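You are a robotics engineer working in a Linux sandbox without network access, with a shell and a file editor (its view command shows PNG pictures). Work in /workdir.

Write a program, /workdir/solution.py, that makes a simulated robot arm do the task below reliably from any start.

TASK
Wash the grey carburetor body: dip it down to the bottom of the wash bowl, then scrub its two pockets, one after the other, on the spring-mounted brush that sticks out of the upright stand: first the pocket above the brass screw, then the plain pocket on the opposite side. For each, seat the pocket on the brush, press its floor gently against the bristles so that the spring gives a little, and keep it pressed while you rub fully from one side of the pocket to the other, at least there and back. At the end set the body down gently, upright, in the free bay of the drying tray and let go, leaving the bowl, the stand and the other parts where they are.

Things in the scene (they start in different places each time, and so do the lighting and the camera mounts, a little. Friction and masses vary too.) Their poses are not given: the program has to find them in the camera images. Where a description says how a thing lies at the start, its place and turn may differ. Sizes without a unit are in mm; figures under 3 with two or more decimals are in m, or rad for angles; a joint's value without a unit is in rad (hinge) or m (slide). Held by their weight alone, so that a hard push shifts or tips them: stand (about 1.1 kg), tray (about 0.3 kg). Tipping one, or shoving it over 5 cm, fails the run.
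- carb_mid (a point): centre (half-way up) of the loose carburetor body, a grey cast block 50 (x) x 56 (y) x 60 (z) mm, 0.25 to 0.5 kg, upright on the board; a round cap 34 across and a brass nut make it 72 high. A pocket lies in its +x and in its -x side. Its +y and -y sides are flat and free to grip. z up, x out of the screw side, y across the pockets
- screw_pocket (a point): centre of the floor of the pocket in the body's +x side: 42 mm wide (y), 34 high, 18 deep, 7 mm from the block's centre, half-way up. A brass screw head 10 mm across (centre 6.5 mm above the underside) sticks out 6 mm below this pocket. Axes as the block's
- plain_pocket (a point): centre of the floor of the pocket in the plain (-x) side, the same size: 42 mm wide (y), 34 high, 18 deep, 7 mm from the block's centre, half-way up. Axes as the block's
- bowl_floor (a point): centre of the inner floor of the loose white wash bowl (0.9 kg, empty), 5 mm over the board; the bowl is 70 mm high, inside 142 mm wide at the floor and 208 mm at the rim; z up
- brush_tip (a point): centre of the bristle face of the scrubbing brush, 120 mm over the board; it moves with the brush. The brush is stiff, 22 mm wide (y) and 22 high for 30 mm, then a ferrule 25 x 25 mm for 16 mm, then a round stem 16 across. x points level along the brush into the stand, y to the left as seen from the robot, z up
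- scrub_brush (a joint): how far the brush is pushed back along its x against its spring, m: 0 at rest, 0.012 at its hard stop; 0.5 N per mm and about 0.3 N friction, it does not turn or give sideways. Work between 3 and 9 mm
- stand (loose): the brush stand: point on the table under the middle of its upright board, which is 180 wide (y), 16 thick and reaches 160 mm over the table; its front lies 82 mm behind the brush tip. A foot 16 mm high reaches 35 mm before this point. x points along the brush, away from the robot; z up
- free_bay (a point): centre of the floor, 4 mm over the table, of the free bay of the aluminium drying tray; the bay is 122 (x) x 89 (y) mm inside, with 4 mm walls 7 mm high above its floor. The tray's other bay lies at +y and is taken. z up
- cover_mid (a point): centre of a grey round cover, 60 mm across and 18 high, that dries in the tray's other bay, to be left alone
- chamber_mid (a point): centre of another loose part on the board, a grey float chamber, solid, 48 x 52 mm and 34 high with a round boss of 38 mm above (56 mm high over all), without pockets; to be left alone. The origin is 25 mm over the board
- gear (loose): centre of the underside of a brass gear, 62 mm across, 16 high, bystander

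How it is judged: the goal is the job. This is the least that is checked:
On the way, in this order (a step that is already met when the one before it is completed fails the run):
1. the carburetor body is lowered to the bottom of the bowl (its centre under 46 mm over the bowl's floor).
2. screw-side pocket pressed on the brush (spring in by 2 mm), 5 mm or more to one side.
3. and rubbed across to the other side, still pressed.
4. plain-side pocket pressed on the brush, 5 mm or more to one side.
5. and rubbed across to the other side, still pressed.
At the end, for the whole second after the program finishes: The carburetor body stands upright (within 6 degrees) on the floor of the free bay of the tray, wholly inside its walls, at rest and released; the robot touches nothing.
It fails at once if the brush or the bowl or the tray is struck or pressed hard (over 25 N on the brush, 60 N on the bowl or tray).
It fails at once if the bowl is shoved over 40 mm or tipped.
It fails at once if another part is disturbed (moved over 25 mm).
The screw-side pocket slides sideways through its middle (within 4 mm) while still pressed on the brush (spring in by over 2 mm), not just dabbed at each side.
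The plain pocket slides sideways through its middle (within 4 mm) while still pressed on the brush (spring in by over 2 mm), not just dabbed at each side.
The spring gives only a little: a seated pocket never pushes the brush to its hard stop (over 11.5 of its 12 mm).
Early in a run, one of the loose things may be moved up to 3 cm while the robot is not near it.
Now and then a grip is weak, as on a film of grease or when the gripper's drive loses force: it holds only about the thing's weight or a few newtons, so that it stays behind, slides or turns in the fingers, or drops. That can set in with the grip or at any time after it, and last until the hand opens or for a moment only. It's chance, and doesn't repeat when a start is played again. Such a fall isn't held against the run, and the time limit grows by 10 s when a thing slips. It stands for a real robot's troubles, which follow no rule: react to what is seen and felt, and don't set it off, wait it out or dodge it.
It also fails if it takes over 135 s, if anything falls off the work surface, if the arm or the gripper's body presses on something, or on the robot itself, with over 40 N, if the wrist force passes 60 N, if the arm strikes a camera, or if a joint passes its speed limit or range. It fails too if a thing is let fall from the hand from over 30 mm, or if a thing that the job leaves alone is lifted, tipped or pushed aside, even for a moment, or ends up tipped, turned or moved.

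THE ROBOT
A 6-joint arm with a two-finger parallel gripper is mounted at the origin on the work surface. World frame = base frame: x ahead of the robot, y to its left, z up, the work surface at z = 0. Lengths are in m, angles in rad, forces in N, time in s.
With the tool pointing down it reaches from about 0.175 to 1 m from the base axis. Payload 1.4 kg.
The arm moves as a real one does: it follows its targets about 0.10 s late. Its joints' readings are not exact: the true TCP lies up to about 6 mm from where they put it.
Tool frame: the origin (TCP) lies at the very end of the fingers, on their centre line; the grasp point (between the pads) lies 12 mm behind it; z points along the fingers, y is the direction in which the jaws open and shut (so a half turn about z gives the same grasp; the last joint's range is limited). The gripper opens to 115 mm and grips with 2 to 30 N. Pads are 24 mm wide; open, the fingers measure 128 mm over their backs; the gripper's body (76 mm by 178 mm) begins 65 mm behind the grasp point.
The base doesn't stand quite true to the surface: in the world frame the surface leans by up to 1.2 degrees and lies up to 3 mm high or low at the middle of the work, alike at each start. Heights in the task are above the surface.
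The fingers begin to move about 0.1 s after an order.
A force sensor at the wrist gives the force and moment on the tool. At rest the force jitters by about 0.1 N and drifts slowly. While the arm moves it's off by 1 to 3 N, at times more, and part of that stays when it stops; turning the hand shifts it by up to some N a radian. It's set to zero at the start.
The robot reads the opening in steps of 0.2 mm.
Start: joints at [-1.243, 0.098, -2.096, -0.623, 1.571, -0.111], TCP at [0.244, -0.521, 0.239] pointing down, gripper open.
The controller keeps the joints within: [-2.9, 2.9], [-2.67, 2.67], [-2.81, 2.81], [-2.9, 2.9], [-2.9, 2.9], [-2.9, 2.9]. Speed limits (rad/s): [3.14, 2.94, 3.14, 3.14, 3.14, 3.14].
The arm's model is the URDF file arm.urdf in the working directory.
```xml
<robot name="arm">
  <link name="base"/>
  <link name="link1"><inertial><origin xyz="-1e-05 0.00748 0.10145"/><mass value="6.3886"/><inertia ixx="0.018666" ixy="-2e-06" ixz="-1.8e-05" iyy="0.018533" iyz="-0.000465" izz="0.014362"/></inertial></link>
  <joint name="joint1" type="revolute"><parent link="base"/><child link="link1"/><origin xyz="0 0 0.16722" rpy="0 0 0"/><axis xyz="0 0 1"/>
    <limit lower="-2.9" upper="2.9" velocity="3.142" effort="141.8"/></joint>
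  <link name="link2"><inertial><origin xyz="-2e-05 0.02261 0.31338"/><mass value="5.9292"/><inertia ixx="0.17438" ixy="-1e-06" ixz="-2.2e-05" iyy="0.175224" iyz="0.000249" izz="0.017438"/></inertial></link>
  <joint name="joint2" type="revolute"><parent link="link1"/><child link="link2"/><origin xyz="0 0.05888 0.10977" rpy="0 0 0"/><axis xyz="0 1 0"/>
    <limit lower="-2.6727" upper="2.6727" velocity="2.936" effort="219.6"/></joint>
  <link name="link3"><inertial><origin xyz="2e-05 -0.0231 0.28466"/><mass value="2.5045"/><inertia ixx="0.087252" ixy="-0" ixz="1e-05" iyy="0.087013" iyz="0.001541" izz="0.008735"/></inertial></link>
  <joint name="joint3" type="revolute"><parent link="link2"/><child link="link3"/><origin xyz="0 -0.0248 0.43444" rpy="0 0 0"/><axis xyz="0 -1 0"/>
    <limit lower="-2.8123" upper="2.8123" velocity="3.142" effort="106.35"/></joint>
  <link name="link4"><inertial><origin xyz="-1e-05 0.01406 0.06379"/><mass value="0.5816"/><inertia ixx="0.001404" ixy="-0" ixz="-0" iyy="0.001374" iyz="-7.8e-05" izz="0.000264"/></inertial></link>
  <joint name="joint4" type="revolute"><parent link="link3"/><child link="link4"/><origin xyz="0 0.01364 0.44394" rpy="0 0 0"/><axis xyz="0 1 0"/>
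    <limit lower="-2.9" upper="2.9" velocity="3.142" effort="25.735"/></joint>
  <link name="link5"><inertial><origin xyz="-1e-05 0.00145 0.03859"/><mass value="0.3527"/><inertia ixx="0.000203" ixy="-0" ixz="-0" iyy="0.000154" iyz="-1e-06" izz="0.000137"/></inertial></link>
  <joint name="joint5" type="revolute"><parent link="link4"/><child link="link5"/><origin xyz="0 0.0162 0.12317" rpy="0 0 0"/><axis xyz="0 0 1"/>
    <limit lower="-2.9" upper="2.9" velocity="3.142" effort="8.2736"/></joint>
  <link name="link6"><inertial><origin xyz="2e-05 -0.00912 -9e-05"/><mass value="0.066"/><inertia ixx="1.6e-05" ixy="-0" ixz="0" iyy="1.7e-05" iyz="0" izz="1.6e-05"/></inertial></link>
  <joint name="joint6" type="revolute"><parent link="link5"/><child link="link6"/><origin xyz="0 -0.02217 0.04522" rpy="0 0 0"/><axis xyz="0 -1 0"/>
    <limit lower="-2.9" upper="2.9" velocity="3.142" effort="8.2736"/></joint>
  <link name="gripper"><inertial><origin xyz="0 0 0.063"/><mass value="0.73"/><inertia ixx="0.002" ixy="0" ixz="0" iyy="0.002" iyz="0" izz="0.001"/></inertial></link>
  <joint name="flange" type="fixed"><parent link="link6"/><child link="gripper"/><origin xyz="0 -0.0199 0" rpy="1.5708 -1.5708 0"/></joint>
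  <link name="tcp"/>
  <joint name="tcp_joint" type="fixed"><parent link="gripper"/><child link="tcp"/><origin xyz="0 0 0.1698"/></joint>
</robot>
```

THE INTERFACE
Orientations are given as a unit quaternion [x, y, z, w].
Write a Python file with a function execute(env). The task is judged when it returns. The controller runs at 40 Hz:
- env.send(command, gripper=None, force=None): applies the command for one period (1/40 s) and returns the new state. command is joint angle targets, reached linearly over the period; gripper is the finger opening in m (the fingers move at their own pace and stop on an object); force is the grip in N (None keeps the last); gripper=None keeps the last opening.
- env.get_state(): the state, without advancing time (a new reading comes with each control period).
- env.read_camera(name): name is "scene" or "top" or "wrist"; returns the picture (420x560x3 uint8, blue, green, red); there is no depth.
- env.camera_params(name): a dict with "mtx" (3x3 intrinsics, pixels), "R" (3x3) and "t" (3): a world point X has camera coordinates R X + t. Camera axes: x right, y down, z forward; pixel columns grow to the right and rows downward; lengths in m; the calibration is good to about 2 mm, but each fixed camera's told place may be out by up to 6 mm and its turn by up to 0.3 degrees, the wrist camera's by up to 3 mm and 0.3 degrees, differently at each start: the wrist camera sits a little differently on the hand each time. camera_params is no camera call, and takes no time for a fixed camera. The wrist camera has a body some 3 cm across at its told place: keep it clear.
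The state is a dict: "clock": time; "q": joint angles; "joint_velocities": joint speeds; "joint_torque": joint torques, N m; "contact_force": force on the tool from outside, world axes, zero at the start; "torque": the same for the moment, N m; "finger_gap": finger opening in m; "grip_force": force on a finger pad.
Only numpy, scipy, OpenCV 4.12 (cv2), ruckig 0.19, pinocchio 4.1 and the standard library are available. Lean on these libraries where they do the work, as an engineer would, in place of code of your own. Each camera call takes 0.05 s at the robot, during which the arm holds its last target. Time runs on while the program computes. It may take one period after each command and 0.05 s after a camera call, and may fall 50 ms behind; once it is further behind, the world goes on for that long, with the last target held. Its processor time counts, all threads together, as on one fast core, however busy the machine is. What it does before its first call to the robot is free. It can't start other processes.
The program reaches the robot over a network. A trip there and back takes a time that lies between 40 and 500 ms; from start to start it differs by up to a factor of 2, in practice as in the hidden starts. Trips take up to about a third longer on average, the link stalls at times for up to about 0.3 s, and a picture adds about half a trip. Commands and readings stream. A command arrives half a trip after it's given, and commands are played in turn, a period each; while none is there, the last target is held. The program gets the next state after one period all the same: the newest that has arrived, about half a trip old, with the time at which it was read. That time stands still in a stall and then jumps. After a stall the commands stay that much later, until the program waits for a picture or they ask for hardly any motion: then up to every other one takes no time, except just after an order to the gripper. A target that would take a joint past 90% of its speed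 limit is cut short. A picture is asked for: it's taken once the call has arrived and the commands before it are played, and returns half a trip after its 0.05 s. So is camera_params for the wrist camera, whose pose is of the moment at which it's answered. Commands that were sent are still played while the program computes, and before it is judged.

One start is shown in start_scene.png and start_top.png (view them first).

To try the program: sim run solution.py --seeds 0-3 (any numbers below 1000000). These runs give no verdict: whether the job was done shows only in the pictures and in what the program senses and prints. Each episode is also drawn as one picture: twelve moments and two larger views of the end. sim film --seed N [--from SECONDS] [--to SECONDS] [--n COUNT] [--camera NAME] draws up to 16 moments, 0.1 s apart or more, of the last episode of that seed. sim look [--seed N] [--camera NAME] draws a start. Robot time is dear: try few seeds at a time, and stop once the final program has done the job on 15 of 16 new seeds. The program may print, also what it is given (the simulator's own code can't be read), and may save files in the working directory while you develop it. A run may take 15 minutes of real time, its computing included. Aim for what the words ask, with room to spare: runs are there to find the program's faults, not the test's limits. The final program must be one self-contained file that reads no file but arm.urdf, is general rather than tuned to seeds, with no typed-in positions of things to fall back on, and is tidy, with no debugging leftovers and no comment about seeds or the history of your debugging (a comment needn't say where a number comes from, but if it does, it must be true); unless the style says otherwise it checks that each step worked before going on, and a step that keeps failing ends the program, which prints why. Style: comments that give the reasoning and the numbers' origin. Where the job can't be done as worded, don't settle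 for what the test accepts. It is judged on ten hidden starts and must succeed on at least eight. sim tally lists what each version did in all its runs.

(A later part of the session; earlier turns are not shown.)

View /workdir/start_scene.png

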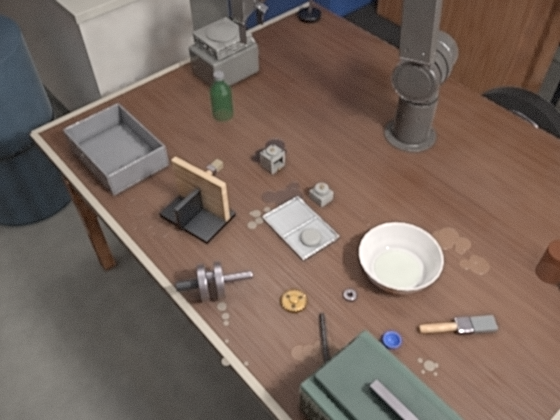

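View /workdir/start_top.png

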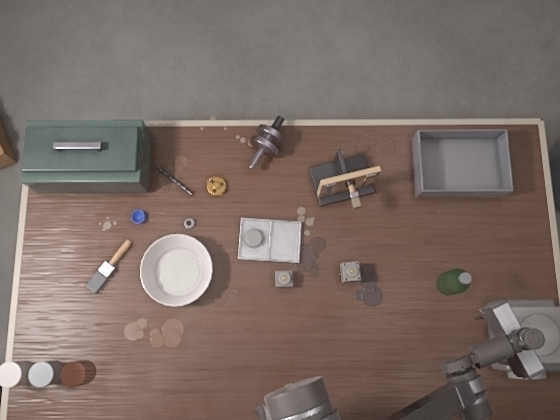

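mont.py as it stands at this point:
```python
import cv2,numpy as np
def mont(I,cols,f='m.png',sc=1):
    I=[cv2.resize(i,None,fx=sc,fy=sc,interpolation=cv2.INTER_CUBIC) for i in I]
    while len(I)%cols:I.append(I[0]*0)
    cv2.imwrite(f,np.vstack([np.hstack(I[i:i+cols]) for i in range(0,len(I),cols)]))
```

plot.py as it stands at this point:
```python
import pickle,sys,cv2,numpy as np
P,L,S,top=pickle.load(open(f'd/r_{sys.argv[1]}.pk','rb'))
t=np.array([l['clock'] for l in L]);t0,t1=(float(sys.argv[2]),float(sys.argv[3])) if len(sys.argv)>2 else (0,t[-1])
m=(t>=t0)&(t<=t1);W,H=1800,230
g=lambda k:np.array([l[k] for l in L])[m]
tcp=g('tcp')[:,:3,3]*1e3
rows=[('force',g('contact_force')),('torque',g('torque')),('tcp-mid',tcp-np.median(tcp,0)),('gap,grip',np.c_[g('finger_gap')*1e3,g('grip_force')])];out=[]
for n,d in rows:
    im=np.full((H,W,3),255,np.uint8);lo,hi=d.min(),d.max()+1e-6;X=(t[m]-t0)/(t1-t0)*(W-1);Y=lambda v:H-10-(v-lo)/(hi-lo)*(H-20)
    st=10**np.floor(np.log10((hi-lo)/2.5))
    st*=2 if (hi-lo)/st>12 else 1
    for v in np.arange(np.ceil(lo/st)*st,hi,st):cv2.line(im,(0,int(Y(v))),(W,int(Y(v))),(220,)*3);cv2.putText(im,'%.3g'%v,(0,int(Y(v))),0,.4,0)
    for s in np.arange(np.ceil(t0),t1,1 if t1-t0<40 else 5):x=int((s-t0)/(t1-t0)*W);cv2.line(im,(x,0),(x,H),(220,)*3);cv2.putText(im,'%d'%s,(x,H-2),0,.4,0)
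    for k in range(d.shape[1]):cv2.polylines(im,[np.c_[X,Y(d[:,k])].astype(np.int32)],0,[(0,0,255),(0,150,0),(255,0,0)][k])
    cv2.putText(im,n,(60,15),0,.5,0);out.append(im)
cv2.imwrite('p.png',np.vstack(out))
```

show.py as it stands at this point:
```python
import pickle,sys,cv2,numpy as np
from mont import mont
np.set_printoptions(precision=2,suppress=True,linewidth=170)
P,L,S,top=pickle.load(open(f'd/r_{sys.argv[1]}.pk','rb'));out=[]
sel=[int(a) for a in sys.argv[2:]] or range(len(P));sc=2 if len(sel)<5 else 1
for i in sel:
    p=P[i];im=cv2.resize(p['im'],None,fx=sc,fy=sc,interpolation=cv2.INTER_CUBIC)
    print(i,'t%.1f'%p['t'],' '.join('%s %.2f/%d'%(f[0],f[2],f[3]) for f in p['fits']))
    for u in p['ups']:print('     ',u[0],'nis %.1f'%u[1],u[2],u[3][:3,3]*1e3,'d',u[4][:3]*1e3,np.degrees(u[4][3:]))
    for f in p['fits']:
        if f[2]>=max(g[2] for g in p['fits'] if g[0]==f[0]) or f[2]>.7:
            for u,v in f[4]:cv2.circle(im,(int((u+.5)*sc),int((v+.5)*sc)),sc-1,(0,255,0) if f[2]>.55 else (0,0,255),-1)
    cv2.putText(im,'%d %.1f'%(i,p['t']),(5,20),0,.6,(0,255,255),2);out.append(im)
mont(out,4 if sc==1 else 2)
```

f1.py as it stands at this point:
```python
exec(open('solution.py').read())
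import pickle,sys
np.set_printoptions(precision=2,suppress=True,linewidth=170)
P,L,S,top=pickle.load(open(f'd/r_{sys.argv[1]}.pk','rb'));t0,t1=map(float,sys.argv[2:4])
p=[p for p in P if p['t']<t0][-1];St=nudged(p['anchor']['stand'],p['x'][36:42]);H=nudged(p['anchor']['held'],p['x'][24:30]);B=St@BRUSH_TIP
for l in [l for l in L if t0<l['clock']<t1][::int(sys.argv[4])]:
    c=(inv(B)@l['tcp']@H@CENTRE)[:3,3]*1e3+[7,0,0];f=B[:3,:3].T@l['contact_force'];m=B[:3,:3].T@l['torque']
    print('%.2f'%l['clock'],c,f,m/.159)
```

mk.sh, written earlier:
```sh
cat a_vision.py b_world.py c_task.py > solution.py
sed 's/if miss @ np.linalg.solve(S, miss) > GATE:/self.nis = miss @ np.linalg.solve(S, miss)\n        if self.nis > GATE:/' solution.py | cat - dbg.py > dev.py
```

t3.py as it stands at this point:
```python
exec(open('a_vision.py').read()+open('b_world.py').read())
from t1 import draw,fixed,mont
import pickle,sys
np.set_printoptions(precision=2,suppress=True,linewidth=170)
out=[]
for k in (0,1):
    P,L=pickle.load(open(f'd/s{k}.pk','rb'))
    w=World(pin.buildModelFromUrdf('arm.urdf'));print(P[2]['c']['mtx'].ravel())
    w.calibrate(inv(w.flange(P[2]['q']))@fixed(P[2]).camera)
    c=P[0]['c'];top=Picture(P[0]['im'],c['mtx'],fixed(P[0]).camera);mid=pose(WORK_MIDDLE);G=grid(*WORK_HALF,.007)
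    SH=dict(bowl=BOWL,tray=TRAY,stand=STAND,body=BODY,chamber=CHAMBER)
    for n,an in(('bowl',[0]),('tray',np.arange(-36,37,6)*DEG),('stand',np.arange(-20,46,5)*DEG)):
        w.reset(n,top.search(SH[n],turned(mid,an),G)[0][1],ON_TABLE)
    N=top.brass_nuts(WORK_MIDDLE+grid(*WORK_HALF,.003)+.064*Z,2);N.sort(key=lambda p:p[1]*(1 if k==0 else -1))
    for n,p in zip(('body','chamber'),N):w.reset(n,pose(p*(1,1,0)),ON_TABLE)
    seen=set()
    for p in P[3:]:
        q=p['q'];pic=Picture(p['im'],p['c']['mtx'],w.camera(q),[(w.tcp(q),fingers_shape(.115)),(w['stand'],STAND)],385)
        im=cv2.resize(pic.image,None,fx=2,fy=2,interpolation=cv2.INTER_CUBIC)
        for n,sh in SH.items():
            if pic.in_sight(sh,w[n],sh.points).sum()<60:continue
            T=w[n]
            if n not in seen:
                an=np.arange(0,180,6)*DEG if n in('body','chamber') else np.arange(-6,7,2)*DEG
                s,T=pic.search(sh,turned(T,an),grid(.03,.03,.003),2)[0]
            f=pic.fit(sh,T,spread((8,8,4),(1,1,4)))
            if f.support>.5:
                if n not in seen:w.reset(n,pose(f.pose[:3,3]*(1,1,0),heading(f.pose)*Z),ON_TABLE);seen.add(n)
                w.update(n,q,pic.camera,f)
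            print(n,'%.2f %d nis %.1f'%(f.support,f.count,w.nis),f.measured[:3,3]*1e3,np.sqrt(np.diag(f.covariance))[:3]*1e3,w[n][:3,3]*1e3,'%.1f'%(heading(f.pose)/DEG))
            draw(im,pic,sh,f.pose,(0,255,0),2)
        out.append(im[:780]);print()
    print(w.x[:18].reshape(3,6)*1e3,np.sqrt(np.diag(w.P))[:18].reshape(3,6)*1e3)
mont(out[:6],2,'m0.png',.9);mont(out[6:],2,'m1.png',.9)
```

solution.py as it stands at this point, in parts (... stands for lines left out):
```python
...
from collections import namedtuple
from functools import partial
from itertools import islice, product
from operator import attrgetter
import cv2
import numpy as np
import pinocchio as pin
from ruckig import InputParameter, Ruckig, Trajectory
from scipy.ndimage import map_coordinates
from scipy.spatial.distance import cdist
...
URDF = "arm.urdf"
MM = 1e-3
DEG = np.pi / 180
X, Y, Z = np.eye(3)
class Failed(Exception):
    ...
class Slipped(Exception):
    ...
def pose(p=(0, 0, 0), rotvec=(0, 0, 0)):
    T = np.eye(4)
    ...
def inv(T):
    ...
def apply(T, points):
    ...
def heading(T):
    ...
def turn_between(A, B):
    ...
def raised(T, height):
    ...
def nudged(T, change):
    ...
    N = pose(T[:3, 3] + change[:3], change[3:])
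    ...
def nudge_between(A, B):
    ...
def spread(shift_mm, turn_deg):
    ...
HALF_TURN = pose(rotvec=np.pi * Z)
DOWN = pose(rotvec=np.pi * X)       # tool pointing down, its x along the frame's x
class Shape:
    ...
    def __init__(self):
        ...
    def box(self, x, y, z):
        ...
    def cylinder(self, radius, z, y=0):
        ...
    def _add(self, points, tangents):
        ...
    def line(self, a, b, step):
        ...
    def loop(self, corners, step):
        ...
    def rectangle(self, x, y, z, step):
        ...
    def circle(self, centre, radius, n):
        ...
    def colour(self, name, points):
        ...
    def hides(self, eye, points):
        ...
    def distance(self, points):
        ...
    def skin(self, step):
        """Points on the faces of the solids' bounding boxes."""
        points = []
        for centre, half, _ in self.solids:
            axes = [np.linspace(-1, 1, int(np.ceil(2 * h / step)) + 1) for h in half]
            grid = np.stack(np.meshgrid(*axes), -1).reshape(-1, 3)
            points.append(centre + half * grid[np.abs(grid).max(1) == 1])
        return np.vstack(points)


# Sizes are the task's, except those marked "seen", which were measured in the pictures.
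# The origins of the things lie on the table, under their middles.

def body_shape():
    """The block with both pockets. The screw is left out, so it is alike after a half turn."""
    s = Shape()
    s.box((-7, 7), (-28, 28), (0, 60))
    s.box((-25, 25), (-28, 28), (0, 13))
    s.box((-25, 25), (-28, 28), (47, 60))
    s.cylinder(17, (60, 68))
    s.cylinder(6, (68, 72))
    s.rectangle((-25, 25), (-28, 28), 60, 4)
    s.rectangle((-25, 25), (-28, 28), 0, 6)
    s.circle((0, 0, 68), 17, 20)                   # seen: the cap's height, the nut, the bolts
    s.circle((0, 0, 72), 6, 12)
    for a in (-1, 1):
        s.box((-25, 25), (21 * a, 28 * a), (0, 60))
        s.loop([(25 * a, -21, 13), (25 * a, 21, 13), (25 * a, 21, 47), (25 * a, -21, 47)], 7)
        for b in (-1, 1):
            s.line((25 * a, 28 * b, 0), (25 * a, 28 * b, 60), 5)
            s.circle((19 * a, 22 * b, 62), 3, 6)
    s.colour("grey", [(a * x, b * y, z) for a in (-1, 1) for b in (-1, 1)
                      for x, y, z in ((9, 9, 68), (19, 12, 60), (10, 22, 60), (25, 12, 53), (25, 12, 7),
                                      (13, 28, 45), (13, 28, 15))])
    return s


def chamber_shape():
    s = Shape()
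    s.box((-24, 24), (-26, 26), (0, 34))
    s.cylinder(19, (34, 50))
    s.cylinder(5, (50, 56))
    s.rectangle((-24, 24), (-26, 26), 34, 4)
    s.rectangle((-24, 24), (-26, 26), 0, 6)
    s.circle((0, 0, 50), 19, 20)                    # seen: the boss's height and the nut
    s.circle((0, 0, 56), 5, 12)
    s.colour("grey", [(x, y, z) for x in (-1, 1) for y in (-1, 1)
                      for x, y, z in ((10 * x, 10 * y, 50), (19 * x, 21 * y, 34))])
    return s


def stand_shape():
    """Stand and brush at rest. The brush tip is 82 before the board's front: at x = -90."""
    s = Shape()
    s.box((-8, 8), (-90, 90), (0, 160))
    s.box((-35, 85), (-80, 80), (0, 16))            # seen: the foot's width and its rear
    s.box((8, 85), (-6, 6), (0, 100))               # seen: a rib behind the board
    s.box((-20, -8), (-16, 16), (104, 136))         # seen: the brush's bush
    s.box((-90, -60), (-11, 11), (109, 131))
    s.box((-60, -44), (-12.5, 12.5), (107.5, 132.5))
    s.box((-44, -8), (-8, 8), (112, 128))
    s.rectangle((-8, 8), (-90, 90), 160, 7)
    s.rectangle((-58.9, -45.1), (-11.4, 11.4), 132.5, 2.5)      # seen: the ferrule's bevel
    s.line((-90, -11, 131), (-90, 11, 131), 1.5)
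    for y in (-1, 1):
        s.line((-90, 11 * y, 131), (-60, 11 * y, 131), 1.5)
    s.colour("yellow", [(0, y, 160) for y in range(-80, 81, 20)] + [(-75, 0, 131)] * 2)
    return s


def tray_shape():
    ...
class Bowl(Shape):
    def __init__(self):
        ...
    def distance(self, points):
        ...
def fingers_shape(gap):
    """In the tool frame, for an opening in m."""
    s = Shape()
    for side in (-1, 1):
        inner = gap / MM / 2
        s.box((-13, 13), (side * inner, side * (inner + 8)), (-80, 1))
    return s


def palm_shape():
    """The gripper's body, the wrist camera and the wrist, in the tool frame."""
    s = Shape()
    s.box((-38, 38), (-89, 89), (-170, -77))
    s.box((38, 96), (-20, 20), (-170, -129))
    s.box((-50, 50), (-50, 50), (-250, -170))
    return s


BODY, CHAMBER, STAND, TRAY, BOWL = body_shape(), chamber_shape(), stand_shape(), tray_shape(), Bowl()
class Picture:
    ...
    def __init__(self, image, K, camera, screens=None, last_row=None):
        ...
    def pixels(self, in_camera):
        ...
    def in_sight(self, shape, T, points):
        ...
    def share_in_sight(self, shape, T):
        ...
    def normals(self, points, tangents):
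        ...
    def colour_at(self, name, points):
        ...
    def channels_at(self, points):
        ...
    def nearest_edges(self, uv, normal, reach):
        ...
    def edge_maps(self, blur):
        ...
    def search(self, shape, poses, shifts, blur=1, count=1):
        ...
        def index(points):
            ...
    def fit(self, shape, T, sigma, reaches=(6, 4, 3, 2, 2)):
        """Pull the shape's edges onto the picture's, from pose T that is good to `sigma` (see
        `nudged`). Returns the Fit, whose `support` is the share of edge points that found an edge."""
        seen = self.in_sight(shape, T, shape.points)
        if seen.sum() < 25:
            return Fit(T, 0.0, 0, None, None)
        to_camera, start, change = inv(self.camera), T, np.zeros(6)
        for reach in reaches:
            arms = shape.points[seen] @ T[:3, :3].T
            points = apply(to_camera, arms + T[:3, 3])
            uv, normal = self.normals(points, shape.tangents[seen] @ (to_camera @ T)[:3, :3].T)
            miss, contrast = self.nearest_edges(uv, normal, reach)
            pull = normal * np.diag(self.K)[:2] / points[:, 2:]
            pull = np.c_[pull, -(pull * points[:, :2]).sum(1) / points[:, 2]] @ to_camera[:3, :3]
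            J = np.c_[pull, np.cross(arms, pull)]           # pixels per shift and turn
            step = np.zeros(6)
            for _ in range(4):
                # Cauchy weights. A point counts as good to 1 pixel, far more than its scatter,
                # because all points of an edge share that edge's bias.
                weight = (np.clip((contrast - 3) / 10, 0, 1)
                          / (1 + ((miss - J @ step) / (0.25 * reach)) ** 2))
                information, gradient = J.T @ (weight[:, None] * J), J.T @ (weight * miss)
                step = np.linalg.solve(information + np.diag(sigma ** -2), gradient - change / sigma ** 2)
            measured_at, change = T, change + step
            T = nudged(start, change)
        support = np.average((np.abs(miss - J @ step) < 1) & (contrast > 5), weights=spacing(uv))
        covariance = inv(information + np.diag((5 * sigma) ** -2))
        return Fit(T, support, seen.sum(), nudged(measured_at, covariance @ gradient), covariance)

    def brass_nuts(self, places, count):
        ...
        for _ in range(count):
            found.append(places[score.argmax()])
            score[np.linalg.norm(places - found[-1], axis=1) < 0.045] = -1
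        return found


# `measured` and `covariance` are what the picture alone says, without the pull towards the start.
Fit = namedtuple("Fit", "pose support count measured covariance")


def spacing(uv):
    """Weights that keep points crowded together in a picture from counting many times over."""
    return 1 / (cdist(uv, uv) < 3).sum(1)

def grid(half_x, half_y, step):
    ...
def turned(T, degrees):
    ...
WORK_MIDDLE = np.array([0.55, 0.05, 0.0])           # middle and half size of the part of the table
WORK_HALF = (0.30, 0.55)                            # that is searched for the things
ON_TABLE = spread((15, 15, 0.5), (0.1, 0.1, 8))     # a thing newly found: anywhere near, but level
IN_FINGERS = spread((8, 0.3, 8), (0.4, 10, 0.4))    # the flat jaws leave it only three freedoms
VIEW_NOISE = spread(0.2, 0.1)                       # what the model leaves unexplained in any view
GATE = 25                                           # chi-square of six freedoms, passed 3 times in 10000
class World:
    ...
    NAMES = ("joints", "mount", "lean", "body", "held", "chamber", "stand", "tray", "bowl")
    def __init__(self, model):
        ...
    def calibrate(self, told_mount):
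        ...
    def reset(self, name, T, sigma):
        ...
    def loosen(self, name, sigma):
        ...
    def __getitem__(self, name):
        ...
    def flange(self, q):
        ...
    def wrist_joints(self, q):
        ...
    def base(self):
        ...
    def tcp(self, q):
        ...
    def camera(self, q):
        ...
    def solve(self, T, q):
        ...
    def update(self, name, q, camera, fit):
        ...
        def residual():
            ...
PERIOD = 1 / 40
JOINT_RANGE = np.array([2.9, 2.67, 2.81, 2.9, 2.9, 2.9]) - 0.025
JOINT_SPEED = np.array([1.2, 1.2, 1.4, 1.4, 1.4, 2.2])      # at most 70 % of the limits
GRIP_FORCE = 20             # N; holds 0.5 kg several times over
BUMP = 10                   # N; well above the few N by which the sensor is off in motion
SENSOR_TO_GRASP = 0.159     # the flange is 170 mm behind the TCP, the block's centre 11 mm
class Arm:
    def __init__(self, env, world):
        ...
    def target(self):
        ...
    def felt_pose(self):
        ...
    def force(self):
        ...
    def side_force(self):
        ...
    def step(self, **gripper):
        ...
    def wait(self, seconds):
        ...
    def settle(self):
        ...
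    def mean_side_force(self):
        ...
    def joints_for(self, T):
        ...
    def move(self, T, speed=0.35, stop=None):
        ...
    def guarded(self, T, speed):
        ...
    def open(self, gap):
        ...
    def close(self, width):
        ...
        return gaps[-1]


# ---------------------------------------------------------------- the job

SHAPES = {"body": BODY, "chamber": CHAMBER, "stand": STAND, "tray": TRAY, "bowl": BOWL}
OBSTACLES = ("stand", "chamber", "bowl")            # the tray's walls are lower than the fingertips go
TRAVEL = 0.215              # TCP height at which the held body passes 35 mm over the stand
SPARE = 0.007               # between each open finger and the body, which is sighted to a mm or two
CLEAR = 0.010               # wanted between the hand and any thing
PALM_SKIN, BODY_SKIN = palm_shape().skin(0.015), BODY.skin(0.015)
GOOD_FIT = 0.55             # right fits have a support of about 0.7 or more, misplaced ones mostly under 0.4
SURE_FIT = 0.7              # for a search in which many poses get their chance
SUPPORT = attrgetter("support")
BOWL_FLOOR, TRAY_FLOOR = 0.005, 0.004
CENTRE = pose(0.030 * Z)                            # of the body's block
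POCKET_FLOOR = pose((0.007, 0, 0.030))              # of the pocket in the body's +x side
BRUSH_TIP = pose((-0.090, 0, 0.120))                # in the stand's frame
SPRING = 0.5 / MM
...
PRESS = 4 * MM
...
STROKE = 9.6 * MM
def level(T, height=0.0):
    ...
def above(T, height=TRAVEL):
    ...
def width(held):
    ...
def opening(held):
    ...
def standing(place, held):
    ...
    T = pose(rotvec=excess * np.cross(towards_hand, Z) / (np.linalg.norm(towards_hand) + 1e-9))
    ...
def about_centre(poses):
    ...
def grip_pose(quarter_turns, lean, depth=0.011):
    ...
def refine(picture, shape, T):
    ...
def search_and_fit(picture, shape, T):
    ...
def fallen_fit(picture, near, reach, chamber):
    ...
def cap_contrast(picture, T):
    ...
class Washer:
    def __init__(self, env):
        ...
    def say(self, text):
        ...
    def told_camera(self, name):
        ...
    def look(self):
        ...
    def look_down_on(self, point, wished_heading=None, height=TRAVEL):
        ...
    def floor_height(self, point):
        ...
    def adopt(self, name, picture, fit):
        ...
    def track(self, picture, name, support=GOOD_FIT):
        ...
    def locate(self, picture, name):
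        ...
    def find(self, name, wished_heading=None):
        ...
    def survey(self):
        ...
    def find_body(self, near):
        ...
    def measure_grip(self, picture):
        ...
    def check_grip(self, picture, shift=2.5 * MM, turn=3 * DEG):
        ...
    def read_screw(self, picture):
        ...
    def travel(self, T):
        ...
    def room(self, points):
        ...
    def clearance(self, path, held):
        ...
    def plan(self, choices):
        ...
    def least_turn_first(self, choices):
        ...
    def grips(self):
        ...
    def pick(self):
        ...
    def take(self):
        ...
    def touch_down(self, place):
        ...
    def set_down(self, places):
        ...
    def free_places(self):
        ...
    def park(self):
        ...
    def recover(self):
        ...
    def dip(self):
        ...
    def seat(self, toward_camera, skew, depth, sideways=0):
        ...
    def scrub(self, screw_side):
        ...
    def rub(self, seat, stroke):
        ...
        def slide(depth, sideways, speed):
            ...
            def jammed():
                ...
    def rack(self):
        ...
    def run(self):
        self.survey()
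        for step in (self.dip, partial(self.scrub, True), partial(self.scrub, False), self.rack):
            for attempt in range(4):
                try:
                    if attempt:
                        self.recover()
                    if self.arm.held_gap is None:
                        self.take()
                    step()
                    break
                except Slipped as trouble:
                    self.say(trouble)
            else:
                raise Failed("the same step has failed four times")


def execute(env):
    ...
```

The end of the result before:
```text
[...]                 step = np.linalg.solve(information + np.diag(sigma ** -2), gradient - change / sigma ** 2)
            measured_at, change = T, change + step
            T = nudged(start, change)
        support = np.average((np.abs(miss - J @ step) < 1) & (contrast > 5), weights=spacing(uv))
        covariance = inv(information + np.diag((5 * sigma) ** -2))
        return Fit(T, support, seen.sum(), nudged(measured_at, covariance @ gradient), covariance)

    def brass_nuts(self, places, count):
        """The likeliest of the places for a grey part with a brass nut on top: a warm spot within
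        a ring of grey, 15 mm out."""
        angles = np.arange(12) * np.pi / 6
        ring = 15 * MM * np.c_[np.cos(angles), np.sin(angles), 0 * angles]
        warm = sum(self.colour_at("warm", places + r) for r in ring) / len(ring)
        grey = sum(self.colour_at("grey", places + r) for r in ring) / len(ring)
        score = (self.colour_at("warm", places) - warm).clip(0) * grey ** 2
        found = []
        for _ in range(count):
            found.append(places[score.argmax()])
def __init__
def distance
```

```bash
cd /workdir; cat > t8.py <<'E'
exec(open('solution.py').read())
import pickle
from mont import mont
P=pickle.load(open('d/r_9b17.pk','rb'))[0];P2=pickle.load(open('d/r_672e.pk','rb'))[0];out=[]
for p in (P[2],P2[2],P2[-1]):
    T=[f[1] for f in p['fits'] if f[0]=='stand'];T=T[-1] if T else nudged(p['anchor']['stand'],p['x'][36:42])
    pic=Picture(p['im'],p['K'],p['cam']);x,y=np.meshgrid(np.arange(150,-100,-.4),np.arange(120,-120,-.4),indexing='ij')
    im=cv2.remap(p['im'],pic.pixels(apply(inv(p['cam'])@T,np.stack([x,y,0*x+16],-1)*MM)).astype(np.float32),None,cv2.INTER_CUBIC)
    cv2.rectangle(im,(100,int(65/.4)),(500,int(185/.4)),(0,255,0));out.append(im)
mont(out,3)
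E
python3 t8.py
```

View /workdir/m.png

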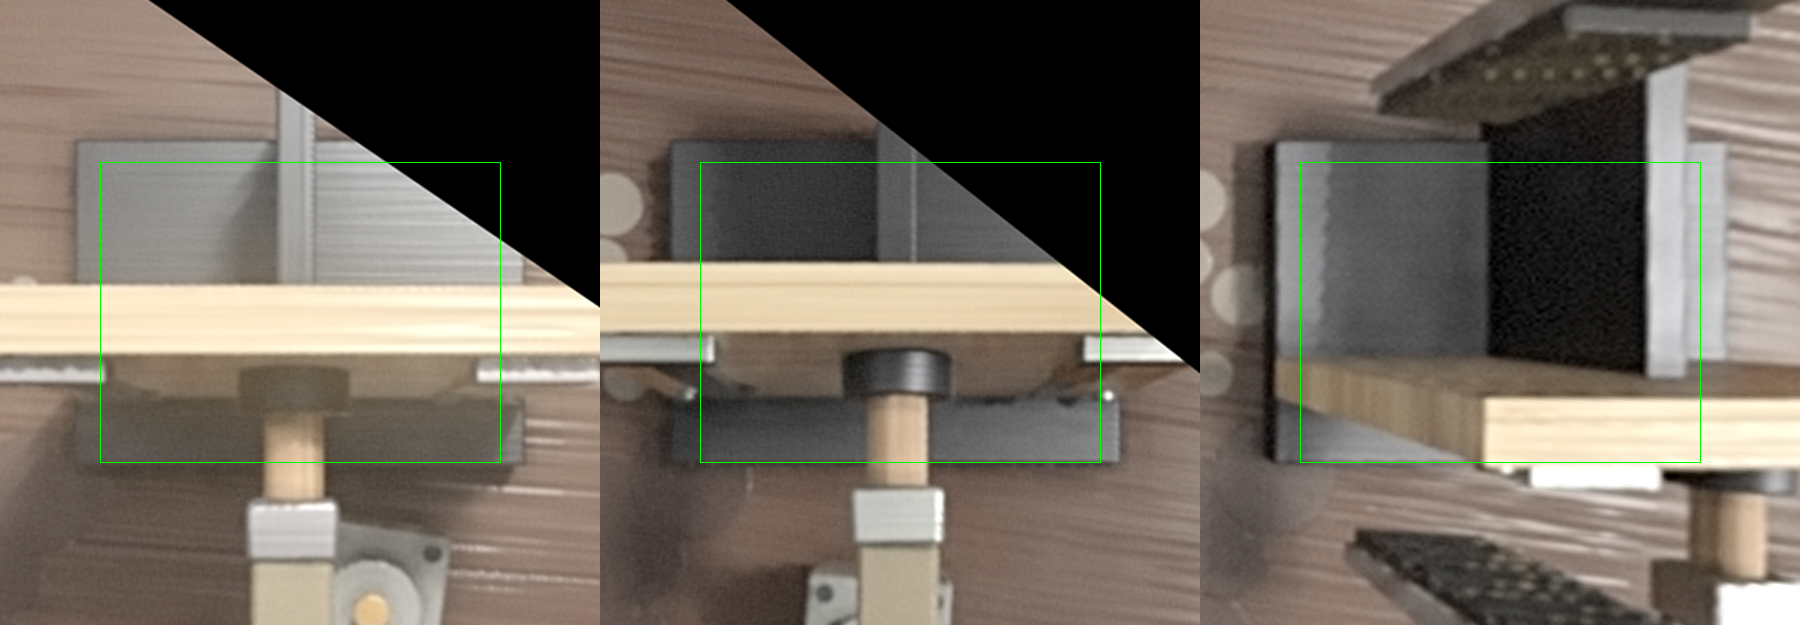

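```bash
cd /workdir; python3 - <<'E'
s=open('a_vision.py').read()
def rep(a,b):
    global s
    assert a in s,a
    s=s.replace(a,b)
rep("s.box((-35, 85), (-80, 80)","s.box((-35, 95), (-90, 90)");rep("s.box((8, 85)","s.box((8, 95)")
rep("which were measured in the pictures","which are estimated from the pictures")
rep("17, 20)                   # seen","17, 20)                    # seen")
rep("Fit(T, 0.0, 0, None, None)","Fit(T, 0.0, None, None)");rep("support, seen.sum(), nudged","support, nudged");rep("pose support count measured","pose support measured")
rep('''            grid = np.stack(np.meshgrid(*axes), -1).reshape(-1, 3)
            points.append(centre + half * grid[np.abs(grid).max(1) == 1])''','''            cube = np.stack(np.meshgrid(*axes), -1).reshape(-1, 3)
            points.append(centre + half * cube[np.abs(cube).max(1) == 1])''')
rep('''    s.colour("grey", [(x, y, z) for x in (-1, 1) for y in (-1, 1)
                      for x, y, z in ((10 * x, 10 * y, 50), (19 * x, 21 * y, 34))])''','''    s.colour("grey", [(a * x, b * y, z) for a in (-1, 1) for b in (-1, 1)
                      for x, y, z in ((10, 10, 50), (19, 21, 34))])''')
rep('''for an opening in m."""''','''for an opening in m. A mm or so larger than the real ones."""''')
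rep('''the wrist, in the tool frame."""''','''the wrist, in the tool frame. The boxes for the
    last two are generous guesses."""''')
open('a_vision.py','w').write(s)
s=open('dbg.py').read();rep("f.count","0");open('dbg.py','w').write(s)
s=open('c_task.py').read();rep("passes 35 mm over","passes 36 mm over");open('c_task.py','w').write(s)
E
sh mk.sh; awk 'length>120' solution.py; time sim run solution.py --seeds 100-107
```

```text
seed 100: ran (115.23 s, 1.05 s of it while the program computed)
  peaks (forces smoothed over 0.04 s; joint_speed as a share of its limit): {'wrist_N': 7.12, 'joint_speed': 0.7}
  printed:
      27.0 s  dipped: the body was felt to touch the bowl's floor
      44.9 s  scrubbed the screw-side pocket, the spring in by 3.5, 3.9, 3.5, 3.0 mm
      66.4 s  the pocket does not stay pressed on the brush
      99.7 s  scrubbed the plain pocket, the spring in by 3.7, 3.2, 3.8, 3.2 mm
     113.7 s  the body stands in the free bay
seed 101: ran (85.37 s, 0.84 s of it while the program computed)
  peaks (forces smoothed over 0.04 s; joint_speed as a share of its limit): {'wrist_N': 11.94, 'joint_speed': 0.7}
  printed:
      30.6 s  dipped: the body was felt to touch the bowl's floor
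      50.5 s  scrubbed the screw-side pocket, the spring in by 4.3, 3.7, 4.5, 3.6 mm
      68.6 s  scrubbed the plain pocket, the spring in by 4.5, 3.6, 4.6, 3.3 mm
      83.7 s  the body stands in the free bay
seed 102: ran (123.85 s, 0.9 s of it while the program computed)
  peaks (forces smoothed over 0.04 s; joint_speed as a share of its limit): {'wrist_N': 8.84, 'joint_speed': 0.7}
  printed:
      29.1 s  dipped: the body was felt to touch the bowl's floor
      51.7 s  the pocket does not stay pressed on the brush
      89.3 s  scrubbed the screw-side pocket, the spring in by 3.6, 4.0, 3.6, 2.9 mm
     107.4 s  scrubbed the plain pocket, the spring in by 4.1, 4.0, 3.7, 3.6 mm
     122.2 s  the body stands in the free bay
seed 103: ran (78.67 s, 0.88 s of it while the program computed)
  peaks (forces smoothed over 0.04 s; joint_speed as a share of its limit): {'wrist_N': 9.91, 'joint_speed': 0.7}
  printed:
      27.5 s  dipped: the body was felt to touch the bowl's floor
      45.2 s  scrubbed the screw-side pocket, the spring in by 4.3, 4.0, 4.6, 4.1 mm
      63.2 s  scrubbed the plain pocket, the spring in by 4.3, 4.4, 5.3, 4.4 mm
      77.1 s  the body stands in the free bay
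seed 104: ran (77.23 s, 0.84 s of it while the program computed)
  peaks (forces smoothed over 0.04 s; joint_speed as a share of its limit): {'wrist_N': 7.01, 'joint_speed': 0.7}
  printed:
      25.7 s  dipped: the body was felt to touch the bowl's floor
      43.8 s  scrubbed the screw-side pocket, the spring in by 5.3, 4.7, 5.6, 4.6 mm
      61.8 s  scrubbed the plain pocket, the spring in by 4.6, 4.5, 4.7, 4.5 mm
      75.7 s  the body stands in the free bay
seed 105: ran (77.69 s, 0.83 s of it while the program computed)
  peaks (forces smoothed over 0.04 s; joint_speed as a share of its limit): {'wrist_N': 9.28, 'joint_speed': 0.7}
  printed:
      25.8 s  dipped: the body was felt to touch the bowl's floor
      44.1 s  scrubbed the screw-side pocket, the spring in by 5.0, 4.3, 4.6, 4.1 mm
      62.1 s  scrubbed the plain pocket, the spring in by 4.7, 4.3, 5.3, 4.4 mm
      76.1 s  the body stands in the free bay
seed 106: ran (96.04 s, 1.49 s of it while the program computed)
  peaks (forces smoothed over 0.04 s; joint_speed as a share of its limit): {'wrist_N': 12.22, 'joint_speed': 0.7}
  printed:
      15.9 s  taking the body to where it can be gripped well
      45.0 s  dipped: the body was felt to touch the bowl's floor
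      63.6 s  scrubbed the screw-side pocket, the spring in by 4.0, 3.7, 4.2, 3.7 mm
      80.9 s  scrubbed the plain pocket, the spring in by 4.8, 4.5, 4.8, 4.4 mm
      94.4 s  the body stands in the free bay
seed 107: ran (78.43 s, 0.87 s of it while the program computed)
  peaks (forces smoothed over 0.04 s; joint_speed as a share of its limit): {'wrist_N': 7.71, 'joint_speed': 0.7}
  printed:
      26.9 s  dipped: the body was felt to touch the bowl's floor
      44.5 s  scrubbed the screw-side pocket, the spring in by 3.7, 3.6, 4.3, 3.5 mm
      62.5 s  scrubbed the plain pocket, the spring in by 3.9, 3.8, 4.8, 4.6 mm
      76.9 s  the body stands in the free bay
seed 100 drawn, picture: /workdir/pics/film_62_100.png
seed 101 drawn, picture: /workdir/pics/film_62_101.png
seed 102 drawn, picture: /workdir/pics/film_62_102.png
seed 103 drawn, picture: /workdir/pics/film_62_103.png
seed 104 drawn, picture: /workdir/pics/film_62_104.png
seed 105 drawn, picture: /workdir/pics/film_62_105.png
seed 106 drawn, picture: /workdir/pics/film_62_106.png
seed 107 drawn, picture: /workdir/pics/film_62_107.png
8 run

real	7m6.005s
user	0m0.079s
sys	0m0.018s
```

```bash
cd /workdir; sed 's/for attempt in range(4)/for attempt in range(1)/' dev.py > devi.py; sim run devi.py --seeds 100,102
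```

```text
seed 100: ran (20.73 s, 0.76 s of it while the program computed)
  peaks (forces smoothed over 0.04 s; joint_speed as a share of its limit): {'wrist_N': 5.15, 'joint_speed': 0.28}
  printed:
    TAG dc44
      19.2 s  the body has shifted in the fingers
      19.2 s  giving up: the same step has failed four times
    x [-0.15  1.55 -3.11 -0.7   0.35 -0.45 -0.23  0.06  1.45  2.84 -0.26 -0.57] [-1.95 -8.78 -3.74]
    brass [0.2]
seed 102: ran (53.44 s, 0.74 s of it while the program computed)
  peaks (forces smoothed over 0.04 s; joint_speed as a share of its limit): {'wrist_N': 8.15, 'joint_speed': 0.37}
  printed:
    TAG f613
      29.2 s  dipped: the body was felt to touch the bowl's floor
      51.7 s  the pocket does not stay pressed on the brush
      51.7 s  giving up: the same step has failed four times
    x [-0.04  1.05 -3.14 -0.33  1.05  1.27 -1.08  0.18  0.29  1.55  3.15  1.32] [ -0.48 -10.25  -0.65]
    brass [-0. -0.]
seed 100 drawn, picture: /workdir/pics/film_64_100.png
seed 102 drawn, picture: /workdir/pics/film_64_102.png
2 run
```

```bash
cd /workdir; python3 plot.py dc44 9 20; cp p.png m0.png; python3 show.py dc44 | tail -8 | cut -c1-200; python3 plot.py f613 36 53; python3 f1.py f613 38.5 51 6
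```

View /workdir/p.png

View /workdir/m0.png

```text
      body nis 3.4 True [576.59  -5.93   0.15] d [-0.3   1.15  0.05] [0.   0.01 0.02]
4 t11.8 body 0.92/0
      body nis 3.3 True [576.58  -5.75  -0.01] d [-0.01  0.18 -0.16] [ 0.01 -0.   -0.02]
5 t15.0 body 0.60/0
      held nis 0.4 True [ 0.13 -0.03 19.77] d [-0.03 -0.03  0.02] [-0.09 -0.   -0.09]
6 t19.2 bowl 1.00/0 body 0.81/0
      bowl nis 0.3 True [471.04 362.31   0.06] d [-0.26  0.03  0.06] [-0. -0. -0.]
      held nis 0.6 True [-1.7  -0.1  23.04] d [-0.03 -0.07  0.01] [-0.23 -0.02  0.06]
38.51 [-1.21 -0.1  -0.39] [ 0.25  0.05 -3.02] [ 0.08 -0.06  0.03]
38.67 [-1.22  0.   -0.44] [ 0.15  0.1  -3.08] [0.01 0.16 0.12]
38.79 [-0.75  0.08 -0.33] [ 0.08 -0.03 -3.2 ] [ 0.06  0.06 -0.05]
38.97 [ 0.28 -0.05 -0.32] [-0.21  0.2  -3.07] [ 0.01  0.62 -0.02]
39.13 [ 1.05 -0.03 -0.45] [-0.74  0.02 -2.88] [-0.    1.09  0.05]
39.28 [ 1.79 -0.03 -0.46] [-1.15 -0.   -2.9 ] [0.09 1.49 0.02]
39.41 [ 2.42 -0.03 -0.46] [-1.4   0.01 -2.92] [ 0.13  1.77 -0.05]
39.56 [ 3.02 -0.03 -0.46] [-1.85  0.23 -2.86] [-0.04  2.05  0.01]
40.21 [ 4.05 -0.02 -0.45] [-1.65  0.05 -3.1 ] [-0.13  1.97 -0.02]
40.33 [ 4.05 -0.02 -0.45] [-1.62  0.06 -3.24] [-0.19  1.97 -0.03]
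40.49 [ 4.05 -0.02 -0.45] [-1.58 -0.08 -2.95] [-0.16  1.97 -0.08]
40.63 [ 4.05 -0.02 -0.45] [-1.78 -0.07 -3.1 ] [-0.28  2.15  0.03]
40.81 [ 4.06 -0.02 -0.45] [-1.71  0.04 -3.14] [-0.2   2.18 -0.01]
40.94 [ 4.29  0.36 -0.47] [-1.56 -0.21 -2.87] [-0.37  1.93 -0.05]
41.09 [ 4.33  3.39 -0.69] [-1.42  0.4  -2.93] [-0.29  1.65 -0.04]
41.25 [ 4.15  6.9  -0.48] [-1.84 -0.12 -3.06] [-0.23  1.77 -0.04]
41.41 [ 4.14  9.54 -0.3 ] [-1.21 -0.19 -3.13] [ 0.    1.61 -0.14]
41.55 [ 4.13  9.77 -0.28] [-1.49 -0.26 -3.17] [-0.18  1.75 -0.21]
41.71 [ 4.14  9.58 -0.21] [-1.96  0.3  -3.33] [ 0.5   2.16 -0.11]
41.86 [4.55 6.37 0.38] [-1.54  0.28 -3.02] [ 0.29  1.85 -0.13]
41.95 [4.57 4.13 0.24] [-1.43  0.73 -3.16] [ 0.34  1.51 -0.06]
42.14 [ 4.26  0.17 -0.25] [-1.02  0.29 -3.41] [0.2  1.41 0.01]
42.31 [ 4.18 -3.22 -0.29] [-0.82  0.28 -3.01] [0.29 1.35 0.01]
42.44 [ 4.15 -5.91 -0.3 ] [-1.13  0.47 -3.32] [0.18 1.33 0.17]
42.59 [ 4.12 -8.62 -0.33] [-0.91  0.35 -3.04] [0.3  1.37 0.01]
42.74 [ 4.12 -9.79 -0.36] [-1.2   0.16 -3.4 ] [0.06 1.33 0.  ]
42.90 [ 4.1  -9.78 -0.37] [-1.01 -0.39 -3.05] [-0.24  1.35  0.07]
43.06 [ 3.62 -6.93 -1.12] [-0.83  0.05 -3.29] [-0.09  1.2   0.08]
43.21 [ 3.66 -3.49 -0.82] [-1.23 -0.03 -2.89] [-0.29  1.76  0.18]
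43.36 [ 3.91 -0.43 -0.43] [-1.34 -0.32 -3.17] [-0.22  1.8   0.06]
43.51 [ 4.    2.62 -0.38] [-1.48 -0.22 -3.15] [-0.18  1.83 -0.16]
43.66 [ 4.03  5.65 -0.38] [-1.63 -0.03 -2.98] [-0.23  1.94 -0.02]
43.81 [ 4.06  8.63 -0.35] [-1.52 -0.24 -3.22] [-0.31  1.95 -0.15]
43.96 [ 4.1   9.71 -0.27] [-1.08 -0.52 -3.32] [-0.38  1.72 -0.2 ]
44.08 [ 4.1   9.71 -0.27] [-1.33 -0.52 -3.24] [-0.48  1.75 -0.3 ]
44.26 [4.55 7.71 0.27] [-1.67  0.33 -3.02] [ 0.34  2.12 -0.21]
44.39 [4.87 4.38 0.24] [-1.41  0.4  -3.  ] [ 0.39  1.95 -0.  ]
44.55 [ 4.78  1.05 -0.19] [-1.06  0.54 -3.46] [ 0.36  1.52 -0.04]
44.71 [ 4.76 -1.97 -0.33] [-1.3   0.32 -3.42] [0.31 1.65 0.09]
44.82 [ 4.76 -4.17 -0.38] [-1.98  0.64 -3.17] [0.32 2.2  0.21]
44.99 [ 4.92 -7.68 -0.42] [-1.93  0.29 -3.1 ] [0.4  2.2  0.21]
45.12 [ 5.15 -9.67 -0.34] [-1.59  0.35 -3.23] [0.26 2.   0.16]
45.28 [ 5.18 -9.83 -0.33] [-1.53  0.47 -3.05] [0.24 1.75 0.25]
45.44 [ 4.88 -8.52 -0.84] [-0.85 -0.14 -3.01] [-0.25  1.4   0.23]
45.61 [ 4.65 -4.58 -0.92] [-1.69 -0.05 -3.16] [-0.27  1.93  0.05]
45.75 [ 4.86 -1.62 -0.51] [-1.76 -0.32 -3.14] [-0.28  2.09  0.15]
45.90 [ 5.    1.44 -0.37] [-1.84 -0.41 -3.22] [-0.39  2.03 -0.05]
46.05 [ 5.02  4.47 -0.38] [-1.87 -0.14 -3.33] [-0.31  2.24 -0.05]
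46.21 [ 5.07  7.47 -0.35] [-1.86 -0.11 -2.97] [-0.27  2.15  0.02]
46.36 [ 5.1   9.67 -0.3 ] [-1.17 -0.2  -3.32] [-0.36  1.62 -0.18]
46.49 [ 5.13  9.71 -0.26] [-1.39 -0.27 -3.2 ] [-0.37  1.76 -0.13]
46.65 [5.29 8.83 0.07] [-2.14  0.54 -3.01] [ 0.54  2.32 -0.22]
46.80 [5.65 5.42 0.38] [-1.47  0.26 -3.13] [ 0.2   1.86 -0.1 ]
46.96 [ 5.41  2.07 -0.08] [-0.89  0.39 -2.98] [ 0.31  1.43 -0.06]
47.10 [ 5.25 -0.84 -0.27] [-0.91  0.52 -3.32] [ 0.22  1.32 -0.05]
47.24 [ 5.19 -3.73 -0.28] [-0.9   0.38 -2.97] [0.28 1.3  0.15]
47.40 [ 5.15 -6.91 -0.3 ] [-0.56  0.32 -3.13] [ 0.24  1.33 -0.04]
47.52 [ 5.14 -9.26 -0.32] [-0.96  0.24 -3.15] [0.08 1.44 0.11]
47.67 [ 5.12 -9.83 -0.37] [-0.92  0.16 -3.04] [0.04 1.42 0.17]
47.84 [ 5.01 -9.43 -0.59] [-0.89 -0.3  -2.85] [-0.26  1.28  0.12]
47.99 [ 4.58 -6.06 -1.12] [-0.4  -0.14 -3.21] [-0.07  0.96  0.01]
48.16 [ 4.79 -2.65 -0.62] [-1.12 -0.15 -3.  ] [-0.26  1.8   0.04]
48.31 [ 4.96  0.42 -0.4 ] [-1.08  0.   -3.24] [-0.22  1.85  0.05]
48.46 [ 5.02  3.3  -0.38] [-1.33 -0.28 -3.08] [-0.3   1.97 -0.16]
48.58 [ 5.05  5.64 -0.37] [-1.22 -0.43 -2.95] [-0.14  1.9   0.05]
48.74 [ 5.06  8.93 -0.36] [-1.42 -0.18 -3.48] [-0.11  1.86 -0.03]
48.91 [ 5.12  9.69 -0.25] [-1.28 -0.4  -3.36] [-0.45  1.6  -0.28]
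49.06 [ 5.26  9.36 -0.07] [-1.24  0.42 -3.47] [ 0.38  1.97 -0.23]
49.20 [5.73 6.77 0.33] [-1.46  0.57 -3.12] [ 0.41  2.21 -0.2 ]
49.35 [ 5.75  3.52 -0.03] [-1.22  0.35 -3.41] [ 0.35  1.86 -0.13]
49.50 [ 5.75  0.36 -0.29] [-1.39  0.53 -3.03] [0.3  1.89 0.01]
49.65 [ 5.75 -2.68 -0.39] [-1.78  0.62 -3.08] [0.35 2.22 0.08]
49.80 [ 5.95 -5.71 -0.35] [-1.48  0.48 -3.5 ] [0.25 2.02 0.12]
49.96 [ 6.17 -8.85 -0.31] [-1.56  0.43 -3.38] [0.27 1.93 0.16]
50.11 [ 6.26 -9.85 -0.33] [-1.27  0.4  -3.18] [0.15 1.79 0.08]
50.22 [ 6.26 -9.85 -0.33] [-1.17  0.35 -3.15] [0.17 1.81 0.12]
50.41 [ 5.74 -6.83 -1.08] [-0.72  0.19 -3.13] [-0.23  1.26  0.11]
50.56 [ 5.77 -3.28 -0.76] [-1.7  -0.13 -3.05] [-0.23  2.01  0.08]
50.67 [ 5.98 -0.92 -0.45] [-1.89 -0.15 -3.18] [-0.26  2.1   0.03]
50.85 [ 6.08  2.62 -0.38] [-1.62 -0.57 -3.5 ] [-0.31  2.14 -0.04]
50.95 [ 6.09  4.63 -0.38] [-1.6  -0.32 -3.12] [-0.27  2.23 -0.06]
```

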